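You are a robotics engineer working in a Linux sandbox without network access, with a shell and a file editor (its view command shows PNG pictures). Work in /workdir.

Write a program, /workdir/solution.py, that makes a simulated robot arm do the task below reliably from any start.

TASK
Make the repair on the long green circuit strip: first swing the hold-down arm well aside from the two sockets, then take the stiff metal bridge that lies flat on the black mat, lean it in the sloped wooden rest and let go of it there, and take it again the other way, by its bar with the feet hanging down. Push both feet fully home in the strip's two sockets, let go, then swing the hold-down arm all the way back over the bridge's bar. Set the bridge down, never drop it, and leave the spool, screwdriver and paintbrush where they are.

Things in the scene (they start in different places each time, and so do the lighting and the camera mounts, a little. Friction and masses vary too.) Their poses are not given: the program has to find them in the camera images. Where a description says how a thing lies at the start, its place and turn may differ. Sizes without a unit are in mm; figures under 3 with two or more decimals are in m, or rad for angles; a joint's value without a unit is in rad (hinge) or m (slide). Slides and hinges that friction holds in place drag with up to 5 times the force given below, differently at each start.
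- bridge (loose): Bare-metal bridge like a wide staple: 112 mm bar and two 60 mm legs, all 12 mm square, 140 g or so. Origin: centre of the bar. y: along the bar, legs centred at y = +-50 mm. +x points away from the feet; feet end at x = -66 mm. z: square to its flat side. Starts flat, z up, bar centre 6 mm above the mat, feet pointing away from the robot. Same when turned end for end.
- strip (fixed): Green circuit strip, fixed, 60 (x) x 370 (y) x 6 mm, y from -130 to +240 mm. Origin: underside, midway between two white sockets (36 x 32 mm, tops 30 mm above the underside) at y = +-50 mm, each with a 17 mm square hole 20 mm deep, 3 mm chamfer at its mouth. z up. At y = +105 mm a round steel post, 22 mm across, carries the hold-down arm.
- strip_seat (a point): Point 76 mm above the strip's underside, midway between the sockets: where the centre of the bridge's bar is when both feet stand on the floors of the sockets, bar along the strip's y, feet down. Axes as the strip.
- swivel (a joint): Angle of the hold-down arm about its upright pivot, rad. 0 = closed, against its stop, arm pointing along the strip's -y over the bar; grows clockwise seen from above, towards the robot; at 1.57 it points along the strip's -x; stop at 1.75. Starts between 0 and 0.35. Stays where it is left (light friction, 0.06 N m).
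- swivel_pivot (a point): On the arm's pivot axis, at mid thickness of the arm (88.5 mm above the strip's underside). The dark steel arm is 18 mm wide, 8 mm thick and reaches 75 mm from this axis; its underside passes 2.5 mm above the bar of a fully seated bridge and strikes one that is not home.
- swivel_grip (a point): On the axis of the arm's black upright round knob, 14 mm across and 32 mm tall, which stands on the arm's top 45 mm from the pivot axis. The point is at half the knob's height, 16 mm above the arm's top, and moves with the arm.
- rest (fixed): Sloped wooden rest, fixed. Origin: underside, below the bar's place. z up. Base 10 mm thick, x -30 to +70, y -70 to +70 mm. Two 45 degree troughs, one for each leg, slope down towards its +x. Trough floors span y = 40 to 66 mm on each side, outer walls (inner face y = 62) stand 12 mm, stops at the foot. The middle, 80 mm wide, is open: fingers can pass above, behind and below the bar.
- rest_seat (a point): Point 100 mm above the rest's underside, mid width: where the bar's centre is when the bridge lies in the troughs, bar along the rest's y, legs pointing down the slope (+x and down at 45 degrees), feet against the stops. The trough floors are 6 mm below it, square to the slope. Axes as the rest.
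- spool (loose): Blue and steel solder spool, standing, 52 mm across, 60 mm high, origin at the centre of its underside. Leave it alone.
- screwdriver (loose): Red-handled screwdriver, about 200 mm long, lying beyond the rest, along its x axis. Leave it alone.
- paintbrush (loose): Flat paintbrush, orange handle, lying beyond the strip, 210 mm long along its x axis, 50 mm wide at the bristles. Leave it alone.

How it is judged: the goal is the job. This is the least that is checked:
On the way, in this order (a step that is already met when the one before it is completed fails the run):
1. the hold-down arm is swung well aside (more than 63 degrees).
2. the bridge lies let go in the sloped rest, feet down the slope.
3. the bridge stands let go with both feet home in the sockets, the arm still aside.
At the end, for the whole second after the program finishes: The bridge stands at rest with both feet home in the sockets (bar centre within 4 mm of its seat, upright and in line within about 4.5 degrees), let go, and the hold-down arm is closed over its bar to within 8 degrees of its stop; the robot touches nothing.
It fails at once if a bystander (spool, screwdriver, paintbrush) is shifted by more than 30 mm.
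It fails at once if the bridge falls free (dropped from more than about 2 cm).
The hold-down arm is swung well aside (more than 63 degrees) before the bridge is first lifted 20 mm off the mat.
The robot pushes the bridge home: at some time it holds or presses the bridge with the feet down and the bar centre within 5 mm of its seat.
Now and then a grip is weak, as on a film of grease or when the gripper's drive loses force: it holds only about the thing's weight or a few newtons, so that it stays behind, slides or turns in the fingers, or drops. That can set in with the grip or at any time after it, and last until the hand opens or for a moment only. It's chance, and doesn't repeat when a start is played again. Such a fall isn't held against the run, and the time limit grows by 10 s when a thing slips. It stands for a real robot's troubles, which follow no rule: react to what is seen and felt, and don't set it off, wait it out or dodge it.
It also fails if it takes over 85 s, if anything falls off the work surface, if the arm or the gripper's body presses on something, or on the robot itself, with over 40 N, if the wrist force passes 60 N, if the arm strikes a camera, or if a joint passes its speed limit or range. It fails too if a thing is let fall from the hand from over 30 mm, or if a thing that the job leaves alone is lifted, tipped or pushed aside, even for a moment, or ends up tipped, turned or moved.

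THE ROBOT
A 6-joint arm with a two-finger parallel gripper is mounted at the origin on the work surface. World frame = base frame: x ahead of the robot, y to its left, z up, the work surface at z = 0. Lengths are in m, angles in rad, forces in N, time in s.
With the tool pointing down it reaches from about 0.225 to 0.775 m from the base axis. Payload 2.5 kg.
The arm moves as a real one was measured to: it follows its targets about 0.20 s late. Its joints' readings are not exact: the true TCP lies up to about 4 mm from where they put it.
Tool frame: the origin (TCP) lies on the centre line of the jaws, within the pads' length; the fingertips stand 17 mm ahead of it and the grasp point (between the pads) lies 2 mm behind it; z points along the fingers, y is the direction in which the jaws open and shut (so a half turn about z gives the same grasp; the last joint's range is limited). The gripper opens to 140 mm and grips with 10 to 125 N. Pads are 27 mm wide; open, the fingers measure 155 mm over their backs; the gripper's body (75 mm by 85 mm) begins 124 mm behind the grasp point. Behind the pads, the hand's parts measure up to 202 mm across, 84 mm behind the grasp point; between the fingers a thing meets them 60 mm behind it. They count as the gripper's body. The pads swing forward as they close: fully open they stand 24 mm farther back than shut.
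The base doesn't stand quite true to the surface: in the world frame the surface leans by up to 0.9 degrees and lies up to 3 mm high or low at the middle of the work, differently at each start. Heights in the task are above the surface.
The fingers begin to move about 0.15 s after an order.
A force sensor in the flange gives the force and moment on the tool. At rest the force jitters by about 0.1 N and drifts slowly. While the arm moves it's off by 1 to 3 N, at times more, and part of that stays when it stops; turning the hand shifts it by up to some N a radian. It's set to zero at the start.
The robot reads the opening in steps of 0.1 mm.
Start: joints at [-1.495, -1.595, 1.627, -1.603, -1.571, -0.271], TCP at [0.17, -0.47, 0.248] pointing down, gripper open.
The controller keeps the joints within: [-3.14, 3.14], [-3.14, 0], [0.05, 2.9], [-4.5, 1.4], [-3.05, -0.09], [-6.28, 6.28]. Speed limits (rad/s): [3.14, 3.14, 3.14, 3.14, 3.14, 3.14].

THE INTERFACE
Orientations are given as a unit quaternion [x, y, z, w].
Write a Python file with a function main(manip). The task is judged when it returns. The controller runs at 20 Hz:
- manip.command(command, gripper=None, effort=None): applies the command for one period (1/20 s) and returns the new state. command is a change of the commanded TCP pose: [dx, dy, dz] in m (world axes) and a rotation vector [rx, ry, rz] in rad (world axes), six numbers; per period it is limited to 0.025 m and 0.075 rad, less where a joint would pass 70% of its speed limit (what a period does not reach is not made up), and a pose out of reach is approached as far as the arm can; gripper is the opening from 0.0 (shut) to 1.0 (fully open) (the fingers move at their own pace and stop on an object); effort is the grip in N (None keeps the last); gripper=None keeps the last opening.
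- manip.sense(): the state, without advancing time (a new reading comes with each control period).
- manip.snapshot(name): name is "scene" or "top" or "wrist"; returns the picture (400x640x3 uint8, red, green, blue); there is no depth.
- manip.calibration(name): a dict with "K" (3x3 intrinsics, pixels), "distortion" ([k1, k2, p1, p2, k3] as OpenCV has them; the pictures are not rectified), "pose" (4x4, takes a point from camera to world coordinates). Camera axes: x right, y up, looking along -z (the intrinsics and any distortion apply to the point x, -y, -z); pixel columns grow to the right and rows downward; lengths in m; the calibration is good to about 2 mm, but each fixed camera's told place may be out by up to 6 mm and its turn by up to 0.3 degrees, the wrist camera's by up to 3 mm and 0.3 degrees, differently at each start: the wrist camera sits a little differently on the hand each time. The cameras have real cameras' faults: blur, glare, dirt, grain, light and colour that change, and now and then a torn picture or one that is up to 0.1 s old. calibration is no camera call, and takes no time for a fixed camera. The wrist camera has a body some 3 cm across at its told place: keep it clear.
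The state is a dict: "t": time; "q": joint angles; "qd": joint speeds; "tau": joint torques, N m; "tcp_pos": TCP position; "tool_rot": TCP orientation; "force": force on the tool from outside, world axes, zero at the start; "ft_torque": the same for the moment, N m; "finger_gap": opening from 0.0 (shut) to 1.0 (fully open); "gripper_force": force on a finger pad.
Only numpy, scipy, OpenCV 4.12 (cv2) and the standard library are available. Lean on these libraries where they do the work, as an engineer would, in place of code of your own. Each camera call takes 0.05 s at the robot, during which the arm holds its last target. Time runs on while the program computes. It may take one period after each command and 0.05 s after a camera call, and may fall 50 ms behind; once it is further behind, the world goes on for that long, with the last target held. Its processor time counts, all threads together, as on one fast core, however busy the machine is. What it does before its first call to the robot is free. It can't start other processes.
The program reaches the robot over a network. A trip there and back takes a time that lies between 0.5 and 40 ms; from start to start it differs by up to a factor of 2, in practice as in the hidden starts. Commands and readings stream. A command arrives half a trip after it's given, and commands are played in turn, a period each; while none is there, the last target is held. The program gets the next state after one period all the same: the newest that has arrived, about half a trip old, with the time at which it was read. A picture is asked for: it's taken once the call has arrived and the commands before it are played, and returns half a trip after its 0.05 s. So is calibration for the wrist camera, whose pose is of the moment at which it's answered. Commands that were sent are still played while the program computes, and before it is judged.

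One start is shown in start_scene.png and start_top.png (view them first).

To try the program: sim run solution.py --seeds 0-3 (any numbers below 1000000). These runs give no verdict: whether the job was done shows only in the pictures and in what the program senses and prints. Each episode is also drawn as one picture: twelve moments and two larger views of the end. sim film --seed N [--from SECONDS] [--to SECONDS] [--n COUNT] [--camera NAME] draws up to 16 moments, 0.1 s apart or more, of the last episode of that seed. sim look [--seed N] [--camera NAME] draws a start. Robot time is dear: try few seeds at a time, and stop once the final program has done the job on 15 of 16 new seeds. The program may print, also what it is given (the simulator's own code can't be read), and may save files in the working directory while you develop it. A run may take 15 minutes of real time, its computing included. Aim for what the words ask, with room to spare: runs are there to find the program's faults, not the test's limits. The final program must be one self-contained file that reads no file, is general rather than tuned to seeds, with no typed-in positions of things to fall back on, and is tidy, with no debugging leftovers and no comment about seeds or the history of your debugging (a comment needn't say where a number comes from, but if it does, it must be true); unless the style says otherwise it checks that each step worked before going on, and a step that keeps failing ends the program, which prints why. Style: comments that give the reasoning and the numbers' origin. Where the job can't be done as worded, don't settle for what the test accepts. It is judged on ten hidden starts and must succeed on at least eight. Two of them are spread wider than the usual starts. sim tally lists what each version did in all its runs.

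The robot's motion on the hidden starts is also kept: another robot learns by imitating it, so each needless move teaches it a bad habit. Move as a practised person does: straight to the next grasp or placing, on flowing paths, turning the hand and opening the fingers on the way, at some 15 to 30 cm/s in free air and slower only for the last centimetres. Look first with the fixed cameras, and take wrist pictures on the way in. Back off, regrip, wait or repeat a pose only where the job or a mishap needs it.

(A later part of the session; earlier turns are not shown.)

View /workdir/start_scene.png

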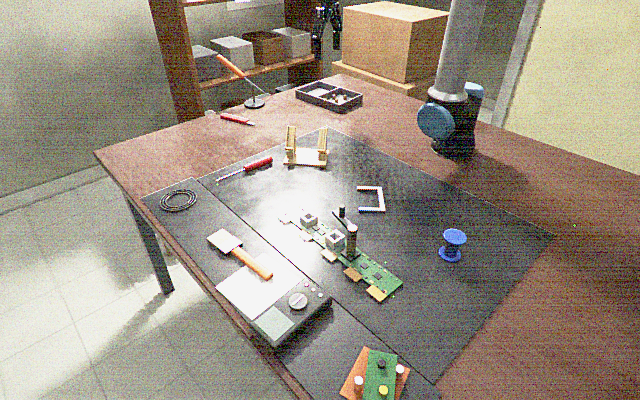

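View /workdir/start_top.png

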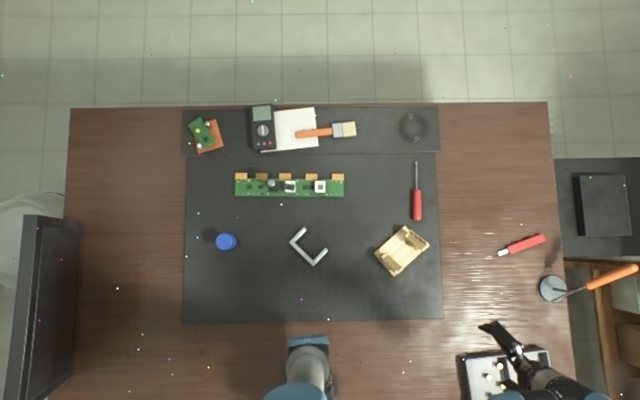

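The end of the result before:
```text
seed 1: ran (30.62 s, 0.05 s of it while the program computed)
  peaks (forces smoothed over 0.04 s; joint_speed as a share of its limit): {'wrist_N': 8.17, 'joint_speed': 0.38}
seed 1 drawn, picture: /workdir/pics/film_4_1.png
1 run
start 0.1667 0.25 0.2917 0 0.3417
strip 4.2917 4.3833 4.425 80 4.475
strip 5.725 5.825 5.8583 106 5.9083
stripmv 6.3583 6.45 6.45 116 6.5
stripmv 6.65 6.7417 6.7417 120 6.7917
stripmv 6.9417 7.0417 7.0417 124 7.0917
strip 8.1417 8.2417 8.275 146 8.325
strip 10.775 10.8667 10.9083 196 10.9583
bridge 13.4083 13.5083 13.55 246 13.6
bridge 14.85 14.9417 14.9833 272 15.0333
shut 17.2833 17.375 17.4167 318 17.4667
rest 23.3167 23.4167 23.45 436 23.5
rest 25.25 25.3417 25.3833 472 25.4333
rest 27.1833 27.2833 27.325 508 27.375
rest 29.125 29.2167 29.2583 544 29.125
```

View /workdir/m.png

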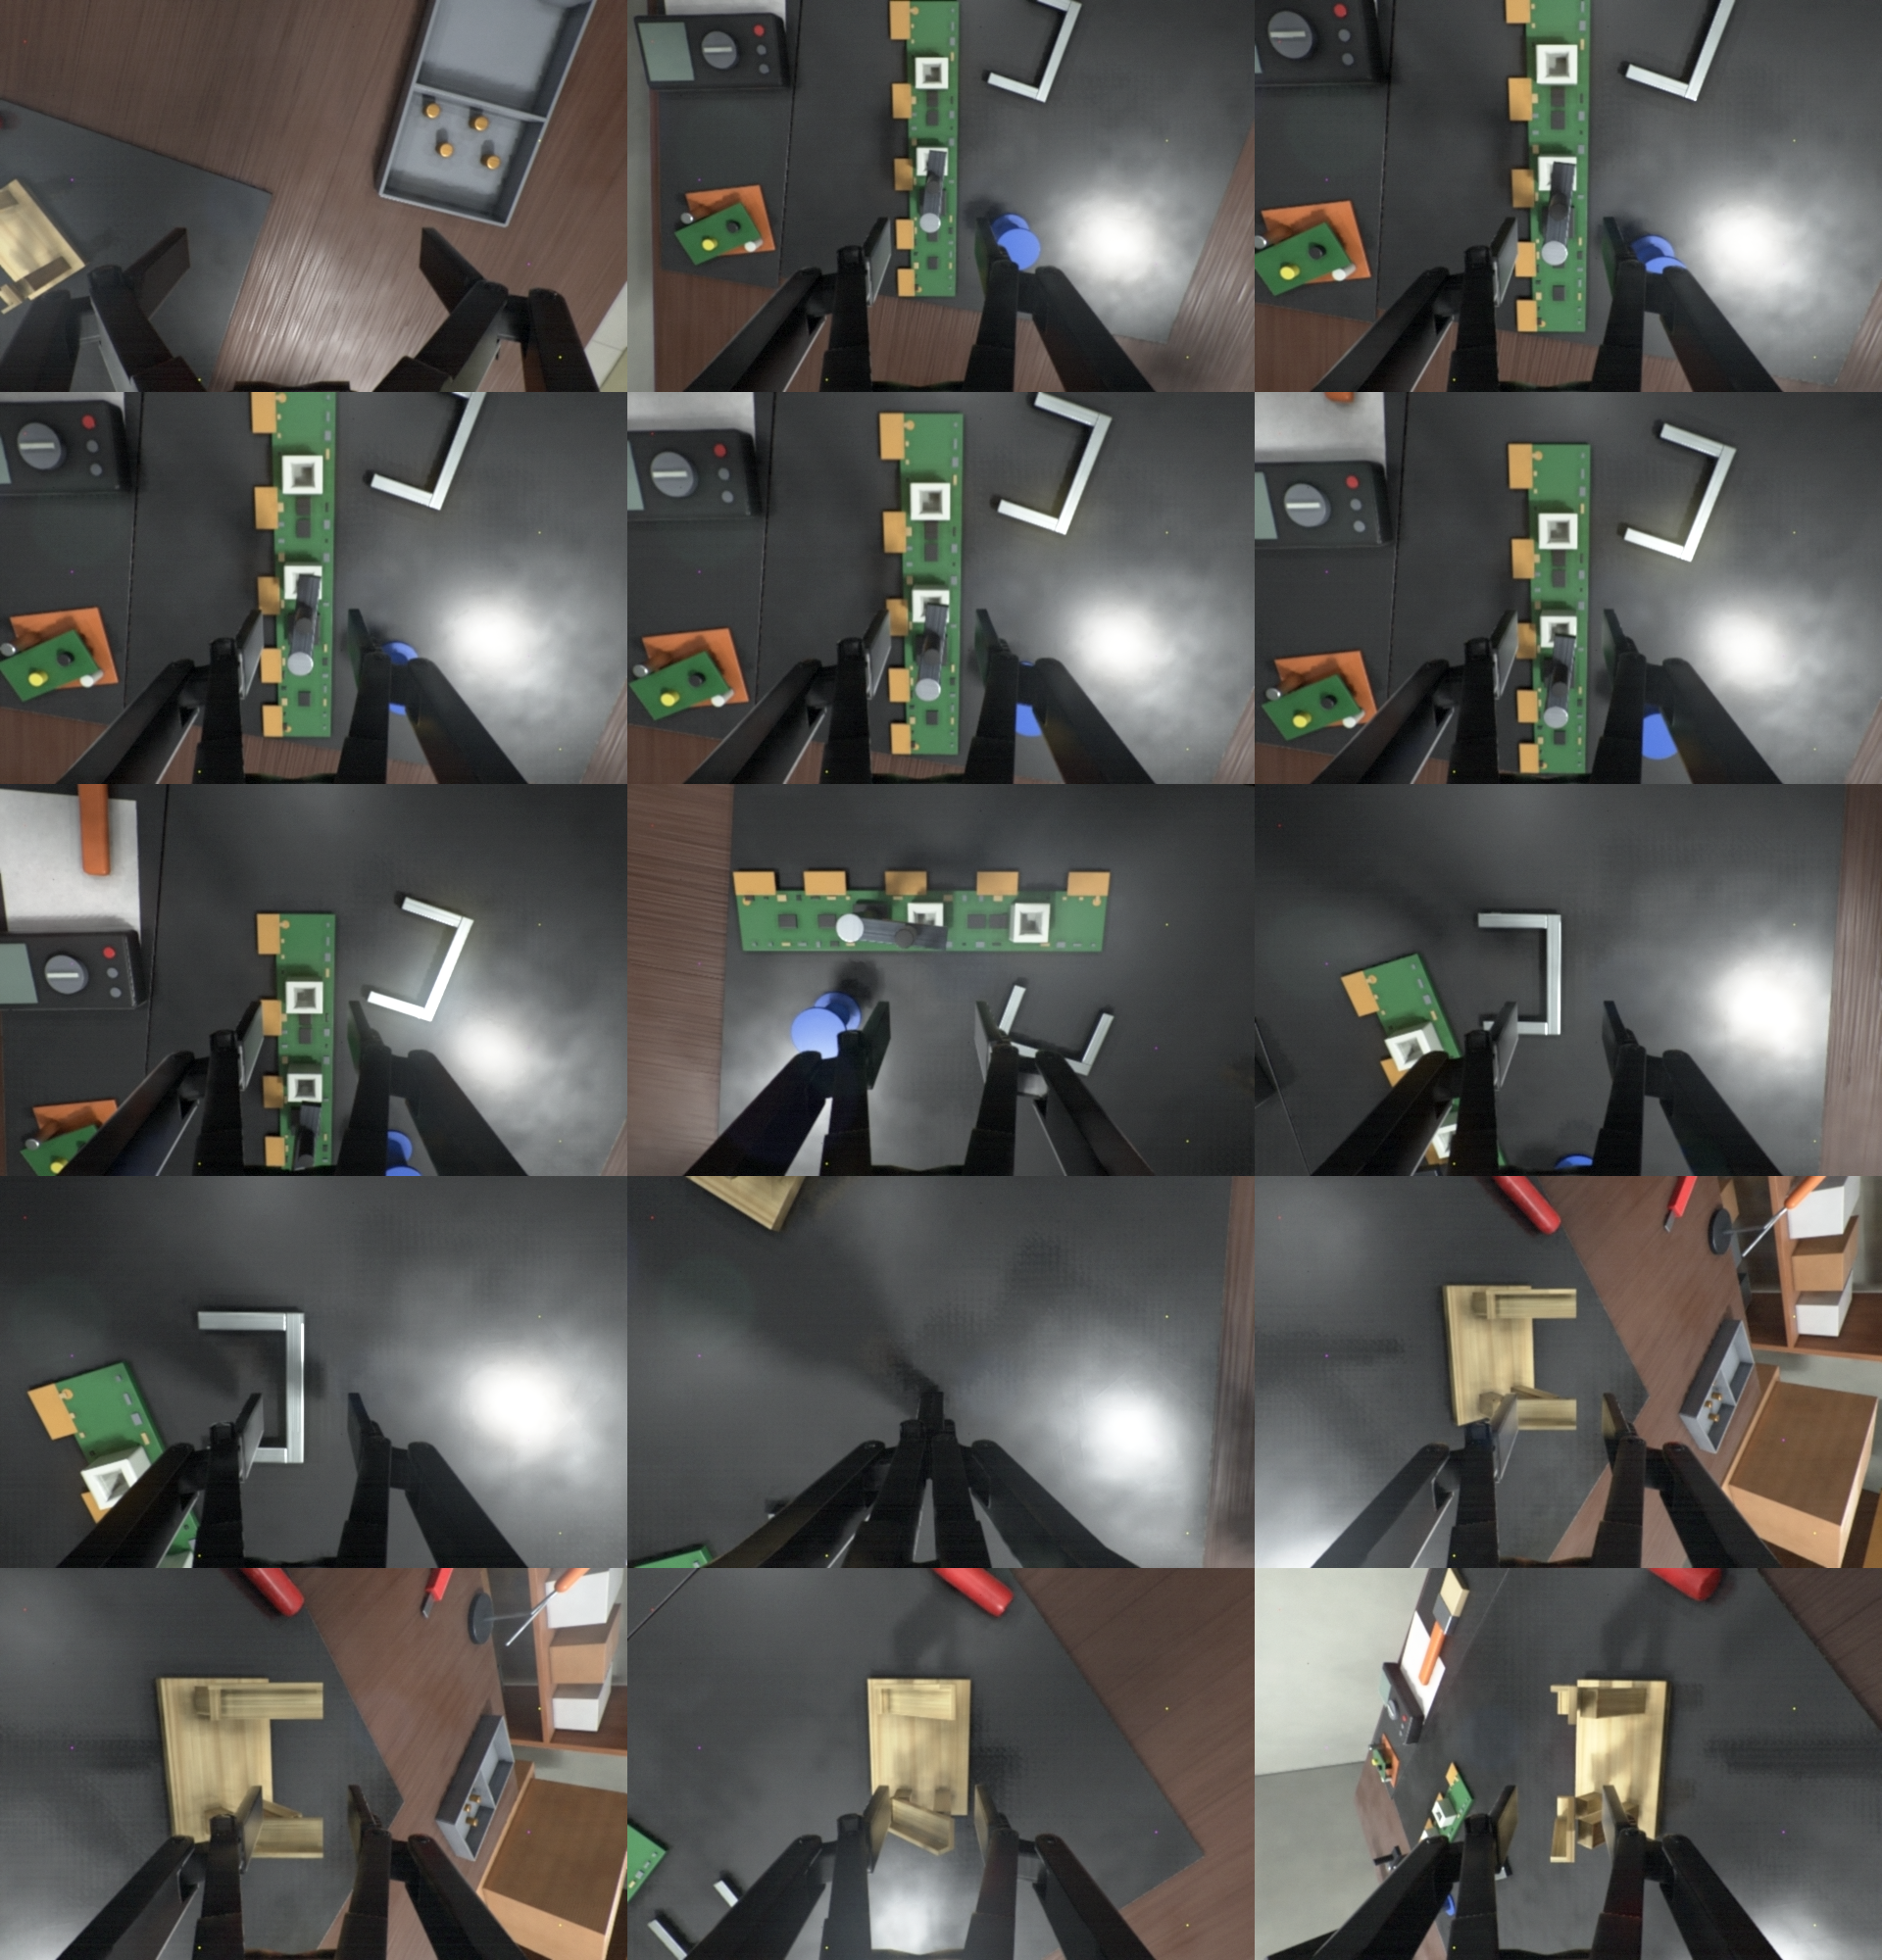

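```bash
cd /workdir; cat > t3.py <<'E'
import pickle,cv2,numpy as np
from scipy.spatial.transform import Rotation as Ro
np.set_printoptions(precision=4,suppress=True,linewidth=200)
L,P,F=pickle.load(open('data/explore.pkl','rb'))
for i in list(range(0,16))+list(range(66,146))+list(range(272,290))+list(range(385,404)):
    s,p,q,g=L[i]
    print(i,'%.3f'%s['t'],p,(s['tcp_pos']-p)*1000,'%.4f'%(Ro.from_quat(q)*Ro.from_quat(s['tool_rot']).inv()).magnitude(),s['force'].round(1),g,'%.1f'%(s['finger_gap']*140),s['gripper_force'])
print([ (p[0],p[3]['force'].round(1),round(p[3]['finger_gap']*140,1)) for p in P])
z=lambda i,x,y,w,h,f:cv2.resize(P[i][1][y:y+h,x:x+w,::-1],None,fx=f,fy=f,interpolation=cv2.INTER_CUBIC)
g=lambda a:(255*(a/255.)**.7).astype(np.uint8)
cv2.imwrite('m.png',g(np.vstack([np.hstack([z(12,150,100,200,220,4),z(13,210,100,200,220,4)]),np.hstack([z(14,240,100,200,220,4),z(7,190,60,200,220,4)])])))
cv2.imwrite('m2.png',g(np.vstack([z(0,130,200,380,120,4),z(9,130,190,380,120,4),z(10,130,190,380,120,4)])))
E
python3 t3.py
```

View /workdir/m.png

View /workdir/m2.png

```text
0 0.342 [ 0.1702 -0.4698  0.2482] [-0.2492 -0.4331  0.005 ] 0.0001 [ 0.1 -0.1  0.1] 0.4 140.1 0.0
1 0.392 [ 0.1709 -0.4685  0.2482] [-0.9874 -1.7158  0.0197] 0.0004 [-0.1 -0.1 -0. ] 0.4 140.1 0.0
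2 0.442 [ 0.1722 -0.4664  0.2482] [-2.1411 -3.7587  0.044 ] 0.0009 [-0.2 -0.2 -0. ] 0.4 140.1 0.0
3 0.492 [ 0.1738 -0.4635  0.2481] [-3.6865 -6.4115  0.0609] 0.0014 [-0.1 -0.4  0. ] 0.4 139.2 0.0
4 0.542 [ 0.1759 -0.4598  0.2481] [-5.4431 -9.4496  0.0907] 0.0020 [-0.1 -0.2 -0.2] 0.4 128.0 0.0
5 0.592 [ 0.1785 -0.4554  0.248 ] [ -7.32   -12.6939   0.1024] 0.0027 [-0.3 -0.6 -0.4] 0.4 115.6 0.0
6 0.642 [ 0.1815 -0.4502  0.248 ] [ -9.2376 -16.0304   0.1212] 0.0035 [-0.3 -0.5 -0.5] 0.4 103.1 0.0
7 0.692 [ 0.1848 -0.4444  0.2479] [-11.164  -19.3774   0.1326] 0.0042 [-0.4 -0.5 -0.8] 0.4 90.6 0.0
8 0.742 [ 0.1886 -0.4379  0.2478] [-13.0597 -22.7247   0.2102] 0.0049 [-0.6 -0.3 -0.7] 0.4 78.1 0.0
9 0.792 [ 0.1927 -0.4307  0.2477] [-14.9033 -25.987    0.2591] 0.0057 [-0.5 -0.4 -0.2] 0.4 65.6 0.0
10 0.842 [ 0.1972 -0.4229  0.2477] [-16.6939 -29.1628   0.3091] 0.0064 [-0.5 -0.7  0.4] 0.4 56.6 0.0
11 0.892 [ 0.202  -0.4145  0.2476] [-18.4251 -32.228    0.3645] 0.0071 [-0.4 -0.7 -0. ] 0.4 56.0 0.0
12 0.942 [ 0.2072 -0.4055  0.2475] [-20.0789 -35.2245   0.4288] 0.0077 [-0.8  0.1 -0.1] 0.4 56.0 0.0
13 0.992 [ 0.2127 -0.396   0.2473] [-21.6653 -38.0939   0.4893] 0.0084 [-0.2 -0.7  0.1] 0.4 56.0 0.0
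14 1.042 [ 0.2185 -0.3859  0.2472] [-23.1838 -40.8578   0.5464] 0.0090 [-0.7 -1.   1. ] 0.4 56.0 0.0
15 1.092 [ 0.2246 -0.3754  0.2471] [-24.6205 -43.4952   0.6031] 0.0096 [-1.2 -0.2  0.2] 0.4 56.0 0.0
66 3.642 [0.5788 0.2402 0.24  ] [-12.3319 -22.2436   0.45  ] 0.0052 [-0.  -0.5 -1.2] 0.4 56.0 0.0
67 3.692 [0.58   0.2423 0.24  ] [-10.3877 -18.7052   0.3584] 0.0044 [-1.2 -0.6 -0.8] 0.4 56.0 0.0
68 3.742 [0.5807 0.2435 0.24  ] [ -8.3651 -15.0629   0.2759] 0.0036 [-0.  -0.1 -0.1] 0.4 56.0 0.0
69 3.792 [0.581 0.244 0.24 ] [ -6.2836 -11.3052   0.1834] 0.0028 [-0.2 -0.  -0.1] 0.4 56.0 0.0
70 3.842 [0.581 0.244 0.24 ] [-4.3766 -7.876   0.1056] 0.0020 [-0.8 -0.  -0.2] 0.4 56.0 0.0
71 3.892 [0.581 0.244 0.24 ] [-2.9132 -5.2347  0.0653] 0.0014 [-0.9 -0.4  0.2] 0.4 56.0 0.0
72 3.942 [0.581 0.244 0.24 ] [-1.8785 -3.3567  0.0405] 0.0010 [-0.8 -0.5 -0.6] 0.4 56.0 0.0
73 3.992 [0.581 0.244 0.24 ] [-1.1918 -2.107  -0.0185] 0.0007 [-1.2 -0.5 -0.1] 0.4 56.0 0.0
74 4.042 [0.581 0.244 0.24 ] [-0.7468 -1.3105 -0.0388] 0.0005 [-1.1 -0.1 -0.2] 0.4 56.0 0.0
75 4.092 [0.581 0.244 0.24 ] [-0.4483 -0.8021 -0.0289] 0.0003 [-0.9 -0.2 -0.4] 0.4 56.0 0.0
76 4.142 [0.581 0.244 0.24 ] [-0.2734 -0.4921 -0.0241] 0.0002 [-0.8 -0.3 -0.2] 0.4 56.0 0.0
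77 4.192 [0.581 0.244 0.24 ] [-0.1791 -0.302  -0.0292] 0.0001 [-1.  -0.6 -0.2] 0.4 56.0 0.0
78 4.242 [0.581 0.244 0.24 ] [-0.1074 -0.1836 -0.0144] 0.0001 [-0.9 -0.5 -0.3] 0.4 56.0 0.0
79 4.292 [0.581 0.244 0.24 ] [-0.0695 -0.1129 -0.0175] 0.0001 [-1.  -0.5 -0.3] 0.4 56.0 0.0
80 4.475 [0.581  0.244  0.2391] [-0.0131 -0.0198  0.8984] 0.0000 [-1.  -0.6 -0.3] 0.4 56.0 0.0
81 4.525 [0.581  0.244  0.2366] [-0.0104 -0.0118  3.4286] 0.0000 [-0.9 -0.5 -0.3] 0.4 56.0 0.0
82 4.575 [0.581  0.244  0.2326] [ 0.012  -0.0077  7.2729] 0.0001 [-0.7 -0.6 -0. ] 0.4 56.0 0.0
83 4.625 [0.581  0.244  0.2275] [ 0.0487  0.0067 11.9139] 0.0002 [-0.7 -0.7  0.4] 0.4 56.0 0.0
84 4.675 [0.581  0.244  0.2214] [ 0.0503  0.007  16.692 ] 0.0003 [-0.9 -0.9  0.3] 0.4 56.0 0.0
85 4.725 [0.581  0.244  0.2147] [ 0.1184  0.0196 21.2962] 0.0005 [-0.6 -0.5  1. ] 0.4 56.0 0.0
86 4.775 [0.581  0.244  0.2075] [ 0.1667  0.0325 25.3151] 0.0006 [-0.6 -0.4  1.3] 0.4 56.0 0.0
87 4.825 [0.581 0.244 0.2  ] [ 0.2002  0.0347 28.5229] 0.0006 [-0.5  0.   0.7] 0.4 56.0 0.0
88 4.875 [0.581  0.244  0.1925] [ 0.2354  0.0413 30.843 ] 0.0006 [-0.3 -0.4  1.2] 0.4 56.0 0.0
89 4.925 [0.581  0.244  0.1853] [ 0.2624  0.0463 32.1701] 0.0005 [-1.  -0.3  0.1] 0.4 56.0 0.0
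90 4.975 [0.581  0.244  0.1786] [ 0.2854  0.0505 32.468 ] 0.0004 [-0.9 -0.8  1.1] 0.4 56.0 0.0
91 5.025 [0.581  0.244  0.1725] [ 0.2947  0.0523 31.7177] 0.0002 [-0.7 -0.7  0.5] 0.4 56.0 0.0
92 5.075 [0.581  0.244  0.1674] [ 0.2917  0.0517 29.8927] 0.0001 [-1.2 -0.2  0.2] 0.4 56.0 0.0
93 5.125 [0.581  0.244  0.1634] [ 0.2714  0.0479 26.9862] 0.0000 [-0.2 -0.7  0.6] 0.4 56.0 0.0
94 5.175 [0.581  0.244  0.1609] [ 0.2315  0.0405 22.9861] 0.0002 [-0.9 -0.8  0.2] 0.4 56.0 0.0
95 5.225 [0.581 0.244 0.16 ] [ 0.1735  0.0298 17.8938] 0.0003 [-0.4  0.4  0. ] 0.4 56.0 0.0
96 5.275 [0.581 0.244 0.16 ] [ 0.1091  0.0179 12.6805] 0.0004 [-0.2 -0.7 -0.4] 0.4 56.0 0.0
97 5.325 [0.581 0.244 0.16 ] [0.0323 0.0036 8.4777] 0.0006 [-1.2 -0.4  0.1] 0.4 56.0 0.0
98 5.375 [0.581 0.244 0.16 ] [-0.0297 -0.0154  5.4058] 0.0007 [-0.9 -0.6 -0.7] 0.4 56.0 0.0
99 5.425 [0.581 0.244 0.16 ] [-0.05   -0.0116  3.3736] 0.0006 [-0.7 -0.6 -0.4] 0.4 56.0 0.0
100 5.475 [0.581 0.244 0.16 ] [-0.012  -0.0121  2.1192] 0.0004 [-0.9 -0.5  0. ] 0.4 56.0 0.0
101 5.525 [0.581 0.244 0.16 ] [-0.0328 -0.0085  1.2747] 0.0003 [-0.5 -0.5  0.4] 0.4 56.0 0.0
102 5.575 [0.581 0.244 0.16 ] [-0.0246 -0.0069  0.7781] 0.0002 [-0.5 -0.4  0.3] 0.4 56.0 0.0
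103 5.625 [0.581 0.244 0.16 ] [-0.0186 -0.0058  0.4762] 0.0002 [-0.9 -0.3  0.3] 0.4 56.0 0.0
104 5.675 [0.581 0.244 0.16 ] [-0.0083 -0.0039  0.2959] 0.0001 [-0.8 -0.2  0.4] 0.4 56.0 0.0
105 5.725 [0.581 0.244 0.16 ] [-0.009  -0.004   0.1756] 0.0001 [-0.9 -0.3  0.5] 0.4 56.0 0.0
106 5.908 [0.581  0.2435 0.16  ] [-0.0855  0.4498  0.0353] 0.0000 [-0.9 -0.3  0.4] 0.4 56.0 0.0
107 5.958 [0.5813 0.2422 0.16  ] [-0.3279  1.7434  0.0187] 0.0000 [-0.9 -0.3  0.5] 0.4 56.0 0.0
108 6.008 [0.5817 0.2401 0.16  ] [-0.69    3.7402  0.0154] 0.0000 [-1.  -0.3  0.4] 0.4 56.0 0.0
109 6.058 [0.5822 0.2373 0.16  ] [-1.1817  6.3372  0.0098] 0.0000 [-0.8 -0.3  0.5] 0.4 56.0 0.0
110 6.108 [0.5829 0.2338 0.16  ] [-1.7315  9.2214  0.0035] 0.0001 [-1.   0.4  0.3] 0.4 56.0 0.0
111 6.158 [0.5836 0.2297 0.16  ] [-2.2844 12.1748  0.0026] 0.0001 [-0.7  0.3 -0.1] 0.4 56.0 0.0
112 6.208 [0.5845 0.225  0.16  ] [-2.8295 15.0727 -0.0032] 0.0002 [-1.2  0.6  0.4] 0.4 56.0 0.0
113 6.258 [0.5855 0.2198 0.16  ] [-3.3361 17.8327 -0.0043] 0.0002 [-0.9  0.9  0.3] 0.4 56.0 0.0
114 6.308 [0.5865 0.2143 0.16  ] [-3.8032 20.4004 -0.001 ] 0.0002 [-0.8  0.4 -0.3] 0.4 56.0 0.0
115 6.358 [0.5876 0.2083 0.16  ] [-4.2246 22.7228 -0.0036] 0.0002 [-1.   0.7 -0.3] 0.4 56.0 0.0
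116 6.500 [0.5888 0.202  0.16  ] [-2.9858 16.3687 -0.0065] 0.0001 [-0.3 -1.  -0.3] 0.4 56.0 0.0
117 6.550 [0.59   0.1955 0.16  ] [-3.5301 19.3046 -0.0018] 0.0002 [-0.6  0.6  0.2] 0.4 56.0 0.0
118 6.600 [0.5913 0.1889 0.16  ] [-4.2047 22.8478  0.0127] 0.0001 [-0.7  0.6 -0.4] 0.4 56.0 0.0
119 6.650 [0.5926 0.182  0.16  ] [-4.7774 25.8744  0.0115] 0.0001 [-0.8  0.4  0. ] 0.4 56.0 0.0
120 6.792 [0.5938 0.1752 0.16  ] [-3.3526 18.4915 -0.0043] 0.0001 [-0.8 -0.6 -0.8] 0.4 56.0 0.0
121 6.842 [0.5951 0.1683 0.16  ] [-3.8748 21.2703 -0.0051] 0.0002 [-0.8  0.3 -1.1] 0.4 56.0 0.0
122 6.892 [0.5964 0.1615 0.16  ] [-4.4965 24.5003  0.0045] 0.0001 [-0.8  0.  -0.3] 0.4 56.0 0.0
123 6.942 [0.5977 0.1548 0.16  ] [-4.9664 26.9879  0.0147] 0.0001 [-1.   1.   0.3] 0.4 56.0 0.0
124 7.092 [0.5989 0.1483 0.16  ] [-3.1736 17.6302 -0.0016] 0.0001 [-0.8 -0.4 -0.1] 0.4 56.0 0.0
125 7.142 [0.6   0.142 0.16 ] [-3.6157 19.9077 -0.0101] 0.0003 [-0.8  0.2  0.1] 0.4 56.0 0.0
126 7.192 [0.6012 0.1361 0.16  ] [-4.1124 22.4559  0.0027] 0.0001 [-1.2  0.7 -0.3] 0.4 56.0 0.0
127 7.242 [0.6022 0.1305 0.16  ] [-4.4277 24.0849  0.0049] 0.0001 [-1.   0.1 -0.6] 0.4 56.0 0.0
128 7.292 [0.6032 0.1253 0.16  ] [-4.5233 24.6282  0.0127] 0.0002 [-0.8 -0.6 -0.2] 0.4 56.0 0.0
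129 7.342 [0.604  0.1207 0.16  ] [-4.4345 24.2324  0.0119] 0.0001 [-1.3  0.1  0.1] 0.4 56.0 0.0
130 7.392 [0.6048 0.1166 0.16  ] [-4.214  23.1079  0.0044] 0.0001 [-1.1 -0.6 -0.3] 0.4 56.0 0.0
131 7.442 [0.6055 0.1131 0.16  ] [-3.8867 21.4016  0.0076] 0.0000 [-1.1  0.3  0.3] 0.4 56.0 0.0
132 7.492 [0.606  0.1102 0.16  ] [-3.4841 19.2181 -0.0026] 0.0000 [-0.6 -0.2  0.6] 0.4 56.0 0.0
133 7.542 [0.6064 0.1081 0.16  ] [-3.0011 16.6379  0.005 ] 0.0001 [-1.3 -0.2  0. ] 0.4 56.0 0.0
134 7.592 [0.6066 0.1068 0.16  ] [-2.4655 13.6945 -0.0051] 0.0001 [-0.8 -0.3 -0.4] 0.4 56.0 0.0
135 7.642 [0.6067 0.1064 0.16  ] [-1.8686 10.4263 -0.0107] 0.0002 [-0.9 -0.6  0.2] 0.4 56.0 0.0
136 7.692 [0.6067 0.1064 0.16  ] [-1.3019  7.3119 -0.0128] 0.0002 [-0.8 -0.7 -0.1] 0.4 56.0 0.0
137 7.742 [0.6067 0.1064 0.16  ] [-0.8634  4.8665 -0.0157] 0.0002 [-0.7 -0.7  0.9] 0.4 56.0 0.0
138 7.792 [0.6067 0.1064 0.16  ] [-0.5527  3.1071 -0.0129] 0.0002 [-0.9 -0.6  0.4] 0.4 56.0 0.0
139 7.842 [0.6067 0.1064 0.16  ] [-0.3381  1.9434 -0.0117] 0.0002 [-1.   0.3  0.1] 0.4 56.0 0.0
140 7.892 [0.6067 0.1064 0.16  ] [-0.2057  1.2051 -0.0044] 0.0002 [-0.6 -0.2 -0.2] 0.4 56.0 0.0
141 7.942 [0.6067 0.1064 0.16  ] [-0.1309  0.7324 -0.0114] 0.0001 [-0.5 -0.3  0.2] 0.4 56.0 0.0
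142 7.992 [0.6067 0.1064 0.16  ] [-0.0756  0.441  -0.003 ] 0.0001 [-0.4 -0.1  0.4] 0.4 56.0 0.0
143 8.042 [0.6067 0.1064 0.16  ] [-0.0447  0.2702 -0.003 ] 0.0001 [-0.6 -0.3  0.1] 0.4 56.0 0.0
144 8.092 [0.6067 0.1064 0.16  ] [-0.0255  0.161  -0.003 ] 0.0001 [-0.6 -0.1  0.3] 0.4 56.0 0.0
145 8.142 [0.6067 0.1064 0.16  ] [-0.0228  0.0959 -0.0028] 0.0000 [-0.5 -0.   0.2] 0.4 56.0 0.0
272 15.033 [0.4617 0.0843 0.05  ] [0.3156 0.6809 0.0281] 0.0000 [-2.3 -0.8  0.5] 0 56.0 0.0
273 15.083 [0.4608 0.0823 0.05  ] [1.2166 2.6526 0.0148] 0.0000 [-2.2 -0.9  0.5] 0 56.0 0.0
274 15.133 [0.4593 0.0792 0.05  ] [2.6222 5.7035 0.0107] 0.0001 [-2.2 -0.7  0.5] 0 56.0 0.0
275 15.183 [0.4574 0.075  0.05  ] [4.3688 9.5012 0.0133] 0.0001 [-2.1 -0.5  0.1] 0 55.1 0.0
276 15.233 [0.455  0.0699 0.05  ] [ 6.2684 13.6449  0.0047] 0.0001 [-2.2 -0.1 -0.2] 0 44.1 0.0
277 15.283 [0.4523 0.0639 0.05  ] [ 8.1656 17.8316 -0.0206] 0.0002 [-2.2  0.3 -0.4] 0 31.6 0.0
278 15.333 [0.4493 0.0572 0.05  ] [10.0147 21.8306 -0.0246] 0.0003 [-1.8 -0.4 -0.4] 0 19.1 0.0
279 15.383 [0.4459 0.05   0.05  ] [11.7645 25.5155  0.0062] 0.0003 [-1.3 -0.7  0.2] 0 6.6 0.0
280 15.433 [0.4424 0.0423 0.05  ] [13.3177 28.7733  0.0237] 0.0003 [-2.2 -0.5  0.7] 0 0.3 0.0
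281 15.483 [0.4387 0.0342 0.05  ] [14.6538 31.564   0.0324] 0.0003 [-2.  -0.6  0.3] 0 0.0 0.0
282 15.533 [0.4349 0.0259 0.05  ] [15.775  33.8623  0.0522] 0.0003 [-2.2  0.3 -0.1] 0 0.0 0.0
283 15.583 [0.431  0.0175 0.05  ] [16.6585 35.6384  0.0665] 0.0003 [-2.6 -0.7 -0.6] 0 0.0 0.0
284 15.633 [0.4271 0.0091 0.05  ] [17.2976 36.8883  0.0823] 0.0002 [-2.4 -0.6 -0.4] 0 0.0 0.0
285 15.683 [0.4233 0.0008 0.05  ] [17.6936 37.6047  0.098 ] 0.0002 [-2.3  0.3 -1.1] 0 0.0 0.0
286 15.733 [ 0.4196 -0.0073  0.05  ] [17.8304 37.7774  0.1124] 0.0002 [-2.2  0.5 -0.9] 0 0.0 0.0
287 15.783 [ 0.4161 -0.015   0.05  ] [17.6954 37.4227  0.1159] 0.0001 [-2.  -0.4 -1.1] 0 0.0 0.0
288 15.833 [ 0.4127 -0.0222  0.05  ] [17.3228 36.5217  0.119 ] 0.0001 [-2.1 -1.  -0.3] 0 0.0 0.0
289 15.883 [ 0.4097 -0.0289  0.05  ] [16.689  35.0876  0.1239] 0.0001 [-2.3 -0.6 -0.1] 0 0.0 0.0
385 20.817 [ 0.4    -0.05    0.0897] [  0.1096  -0.0697 -41.7316] 0.1490 [-2.  -1.1 -1.4] 0 0.0 0.0
386 20.867 [ 0.4    -0.05    0.1005] [  0.2291  -0.1243 -44.8257] 0.1601 [-2.1 -1.9 -1.3] 0 0.0 0.0
387 20.917 [ 0.4    -0.05    0.1116] [  0.3542  -0.1868 -47.2413] 0.1688 [-2.2 -1.8 -1.4] 0 0.0 0.0
388 20.967 [ 0.4    -0.05    0.1226] [  0.4769  -0.2429 -48.9583] 0.1750 [-1.5 -1.1 -1. ] 0 0.0 0.0
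389 21.017 [ 0.4    -0.05    0.1335] [  0.5928  -0.3008 -49.9542] 0.1787 [-0.9 -0.7 -0.3] 0 0.0 0.0
390 21.067 [ 0.4   -0.05   0.144] [  0.6886  -0.3436 -50.2394] 0.1798 [-1.2 -0.9 -0.3] 0 0.0 0.0
391 21.117 [ 0.4    -0.05    0.1541] [  0.7645  -0.3815 -49.8013] 0.1783 [-0.7  0.3 -0.6] 0 0.0 0.0
392 21.167 [ 0.4    -0.05    0.1636] [  0.8237  -0.411  -48.6376] 0.1742 [-0.7 -0.4 -1.4] 0 0.0 0.0
393 21.217 [ 0.4    -0.05    0.1724] [  0.8559  -0.4271 -46.7397] 0.1676 [-1.4 -0.2 -0.7] 0 0.0 0.0
394 21.267 [ 0.4    -0.05    0.1802] [  0.8602  -0.4198 -44.1327] 0.1584 [ 0.1  0.7 -1. ] 0 0.0 0.0
395 21.317 [ 0.4    -0.05    0.1869] [  0.8453  -0.4167 -40.7845] 0.1465 [-0.7 -0.6 -0.5] 0 0.0 0.0
396 21.367 [ 0.4    -0.05    0.1924] [  0.8055  -0.402  -36.721 ] 0.1321 [ 0.4 -0.4 -0. ] 0 0.0 0.0
397 21.417 [ 0.4    -0.05    0.1965] [  0.7495  -0.3689 -31.9324] 0.1151 [0.4 0.7 0.4] 0 0.0 0.0
398 21.467 [ 0.4    -0.05    0.1991] [  0.6849  -0.3366 -26.4262] 0.0954 [ 0.4 -0.   0.2] 0 0.0 0.0
399 21.517 [ 0.4  -0.05  0.2 ] [  0.6045  -0.2964 -20.2029] 0.0732 [ 0.2  0.7 -0.3] 0 0.0 0.0
400 21.567 [ 0.4006 -0.0506  0.1999] [ -0.071    0.3759 -14.1366] 0.0535 [ 0.2 -0.2  0.4] 0.4 0.0 0.0
401 21.617 [ 0.4023 -0.0525  0.1997] [-1.8691  2.2556 -9.2217] 0.0432 [-0.1  0.3  0.1] 0.4 0.0 0.0
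402 21.667 [ 0.4051 -0.0554  0.1994] [-4.6359  5.195  -5.5247] 0.0460 [0.4 0.8 0.6] 0.4 0.0 0.0
403 21.717 [ 0.4088 -0.0594  0.199 ] [-8.0813  8.7847 -2.9281] 0.0601 [0.3 0.8 0.6] 0.4 0.9 0.0
[('start', array([-0. ,  0. , -0.2]), 140.1), ('strip', array([-0.9, -0.5, -0.3]), 56.0), ('strip', array([-0.8, -0.6,  0.6]), 56.0), ('stripmv', array([-0.4,  0.2, -0.4]), 56.0), ('stripmv', array([-0.8, -0.5,  0.5]), 56.0), ('stripmv', array([-0.3,  0.2, -0.4]), 56.0), ('strip', array([-0.7, -0.1,  0.2]), 56.0), ('strip', array([ 2.1,  7.1, -0.2]), 56.0), ('bridge', array([-2. , -0.4,  0.5]), 56.0), ('bridge', array([-2.4, -0.7,  0.4]), 56.0), ('shut', array([-2.4, -0.8,  0.3]), 0.0), ('rest', array([ 3.5,  4.9, -2.3]), 56.0), ('rest', array([ 4. ,  5. , -2.1]), 56.0), ('rest', array([ 2.1,  2.7, -0.6]), 56.0), ('rest', array([ 0.2,  0.6, -0. ]), 56.0)]
```

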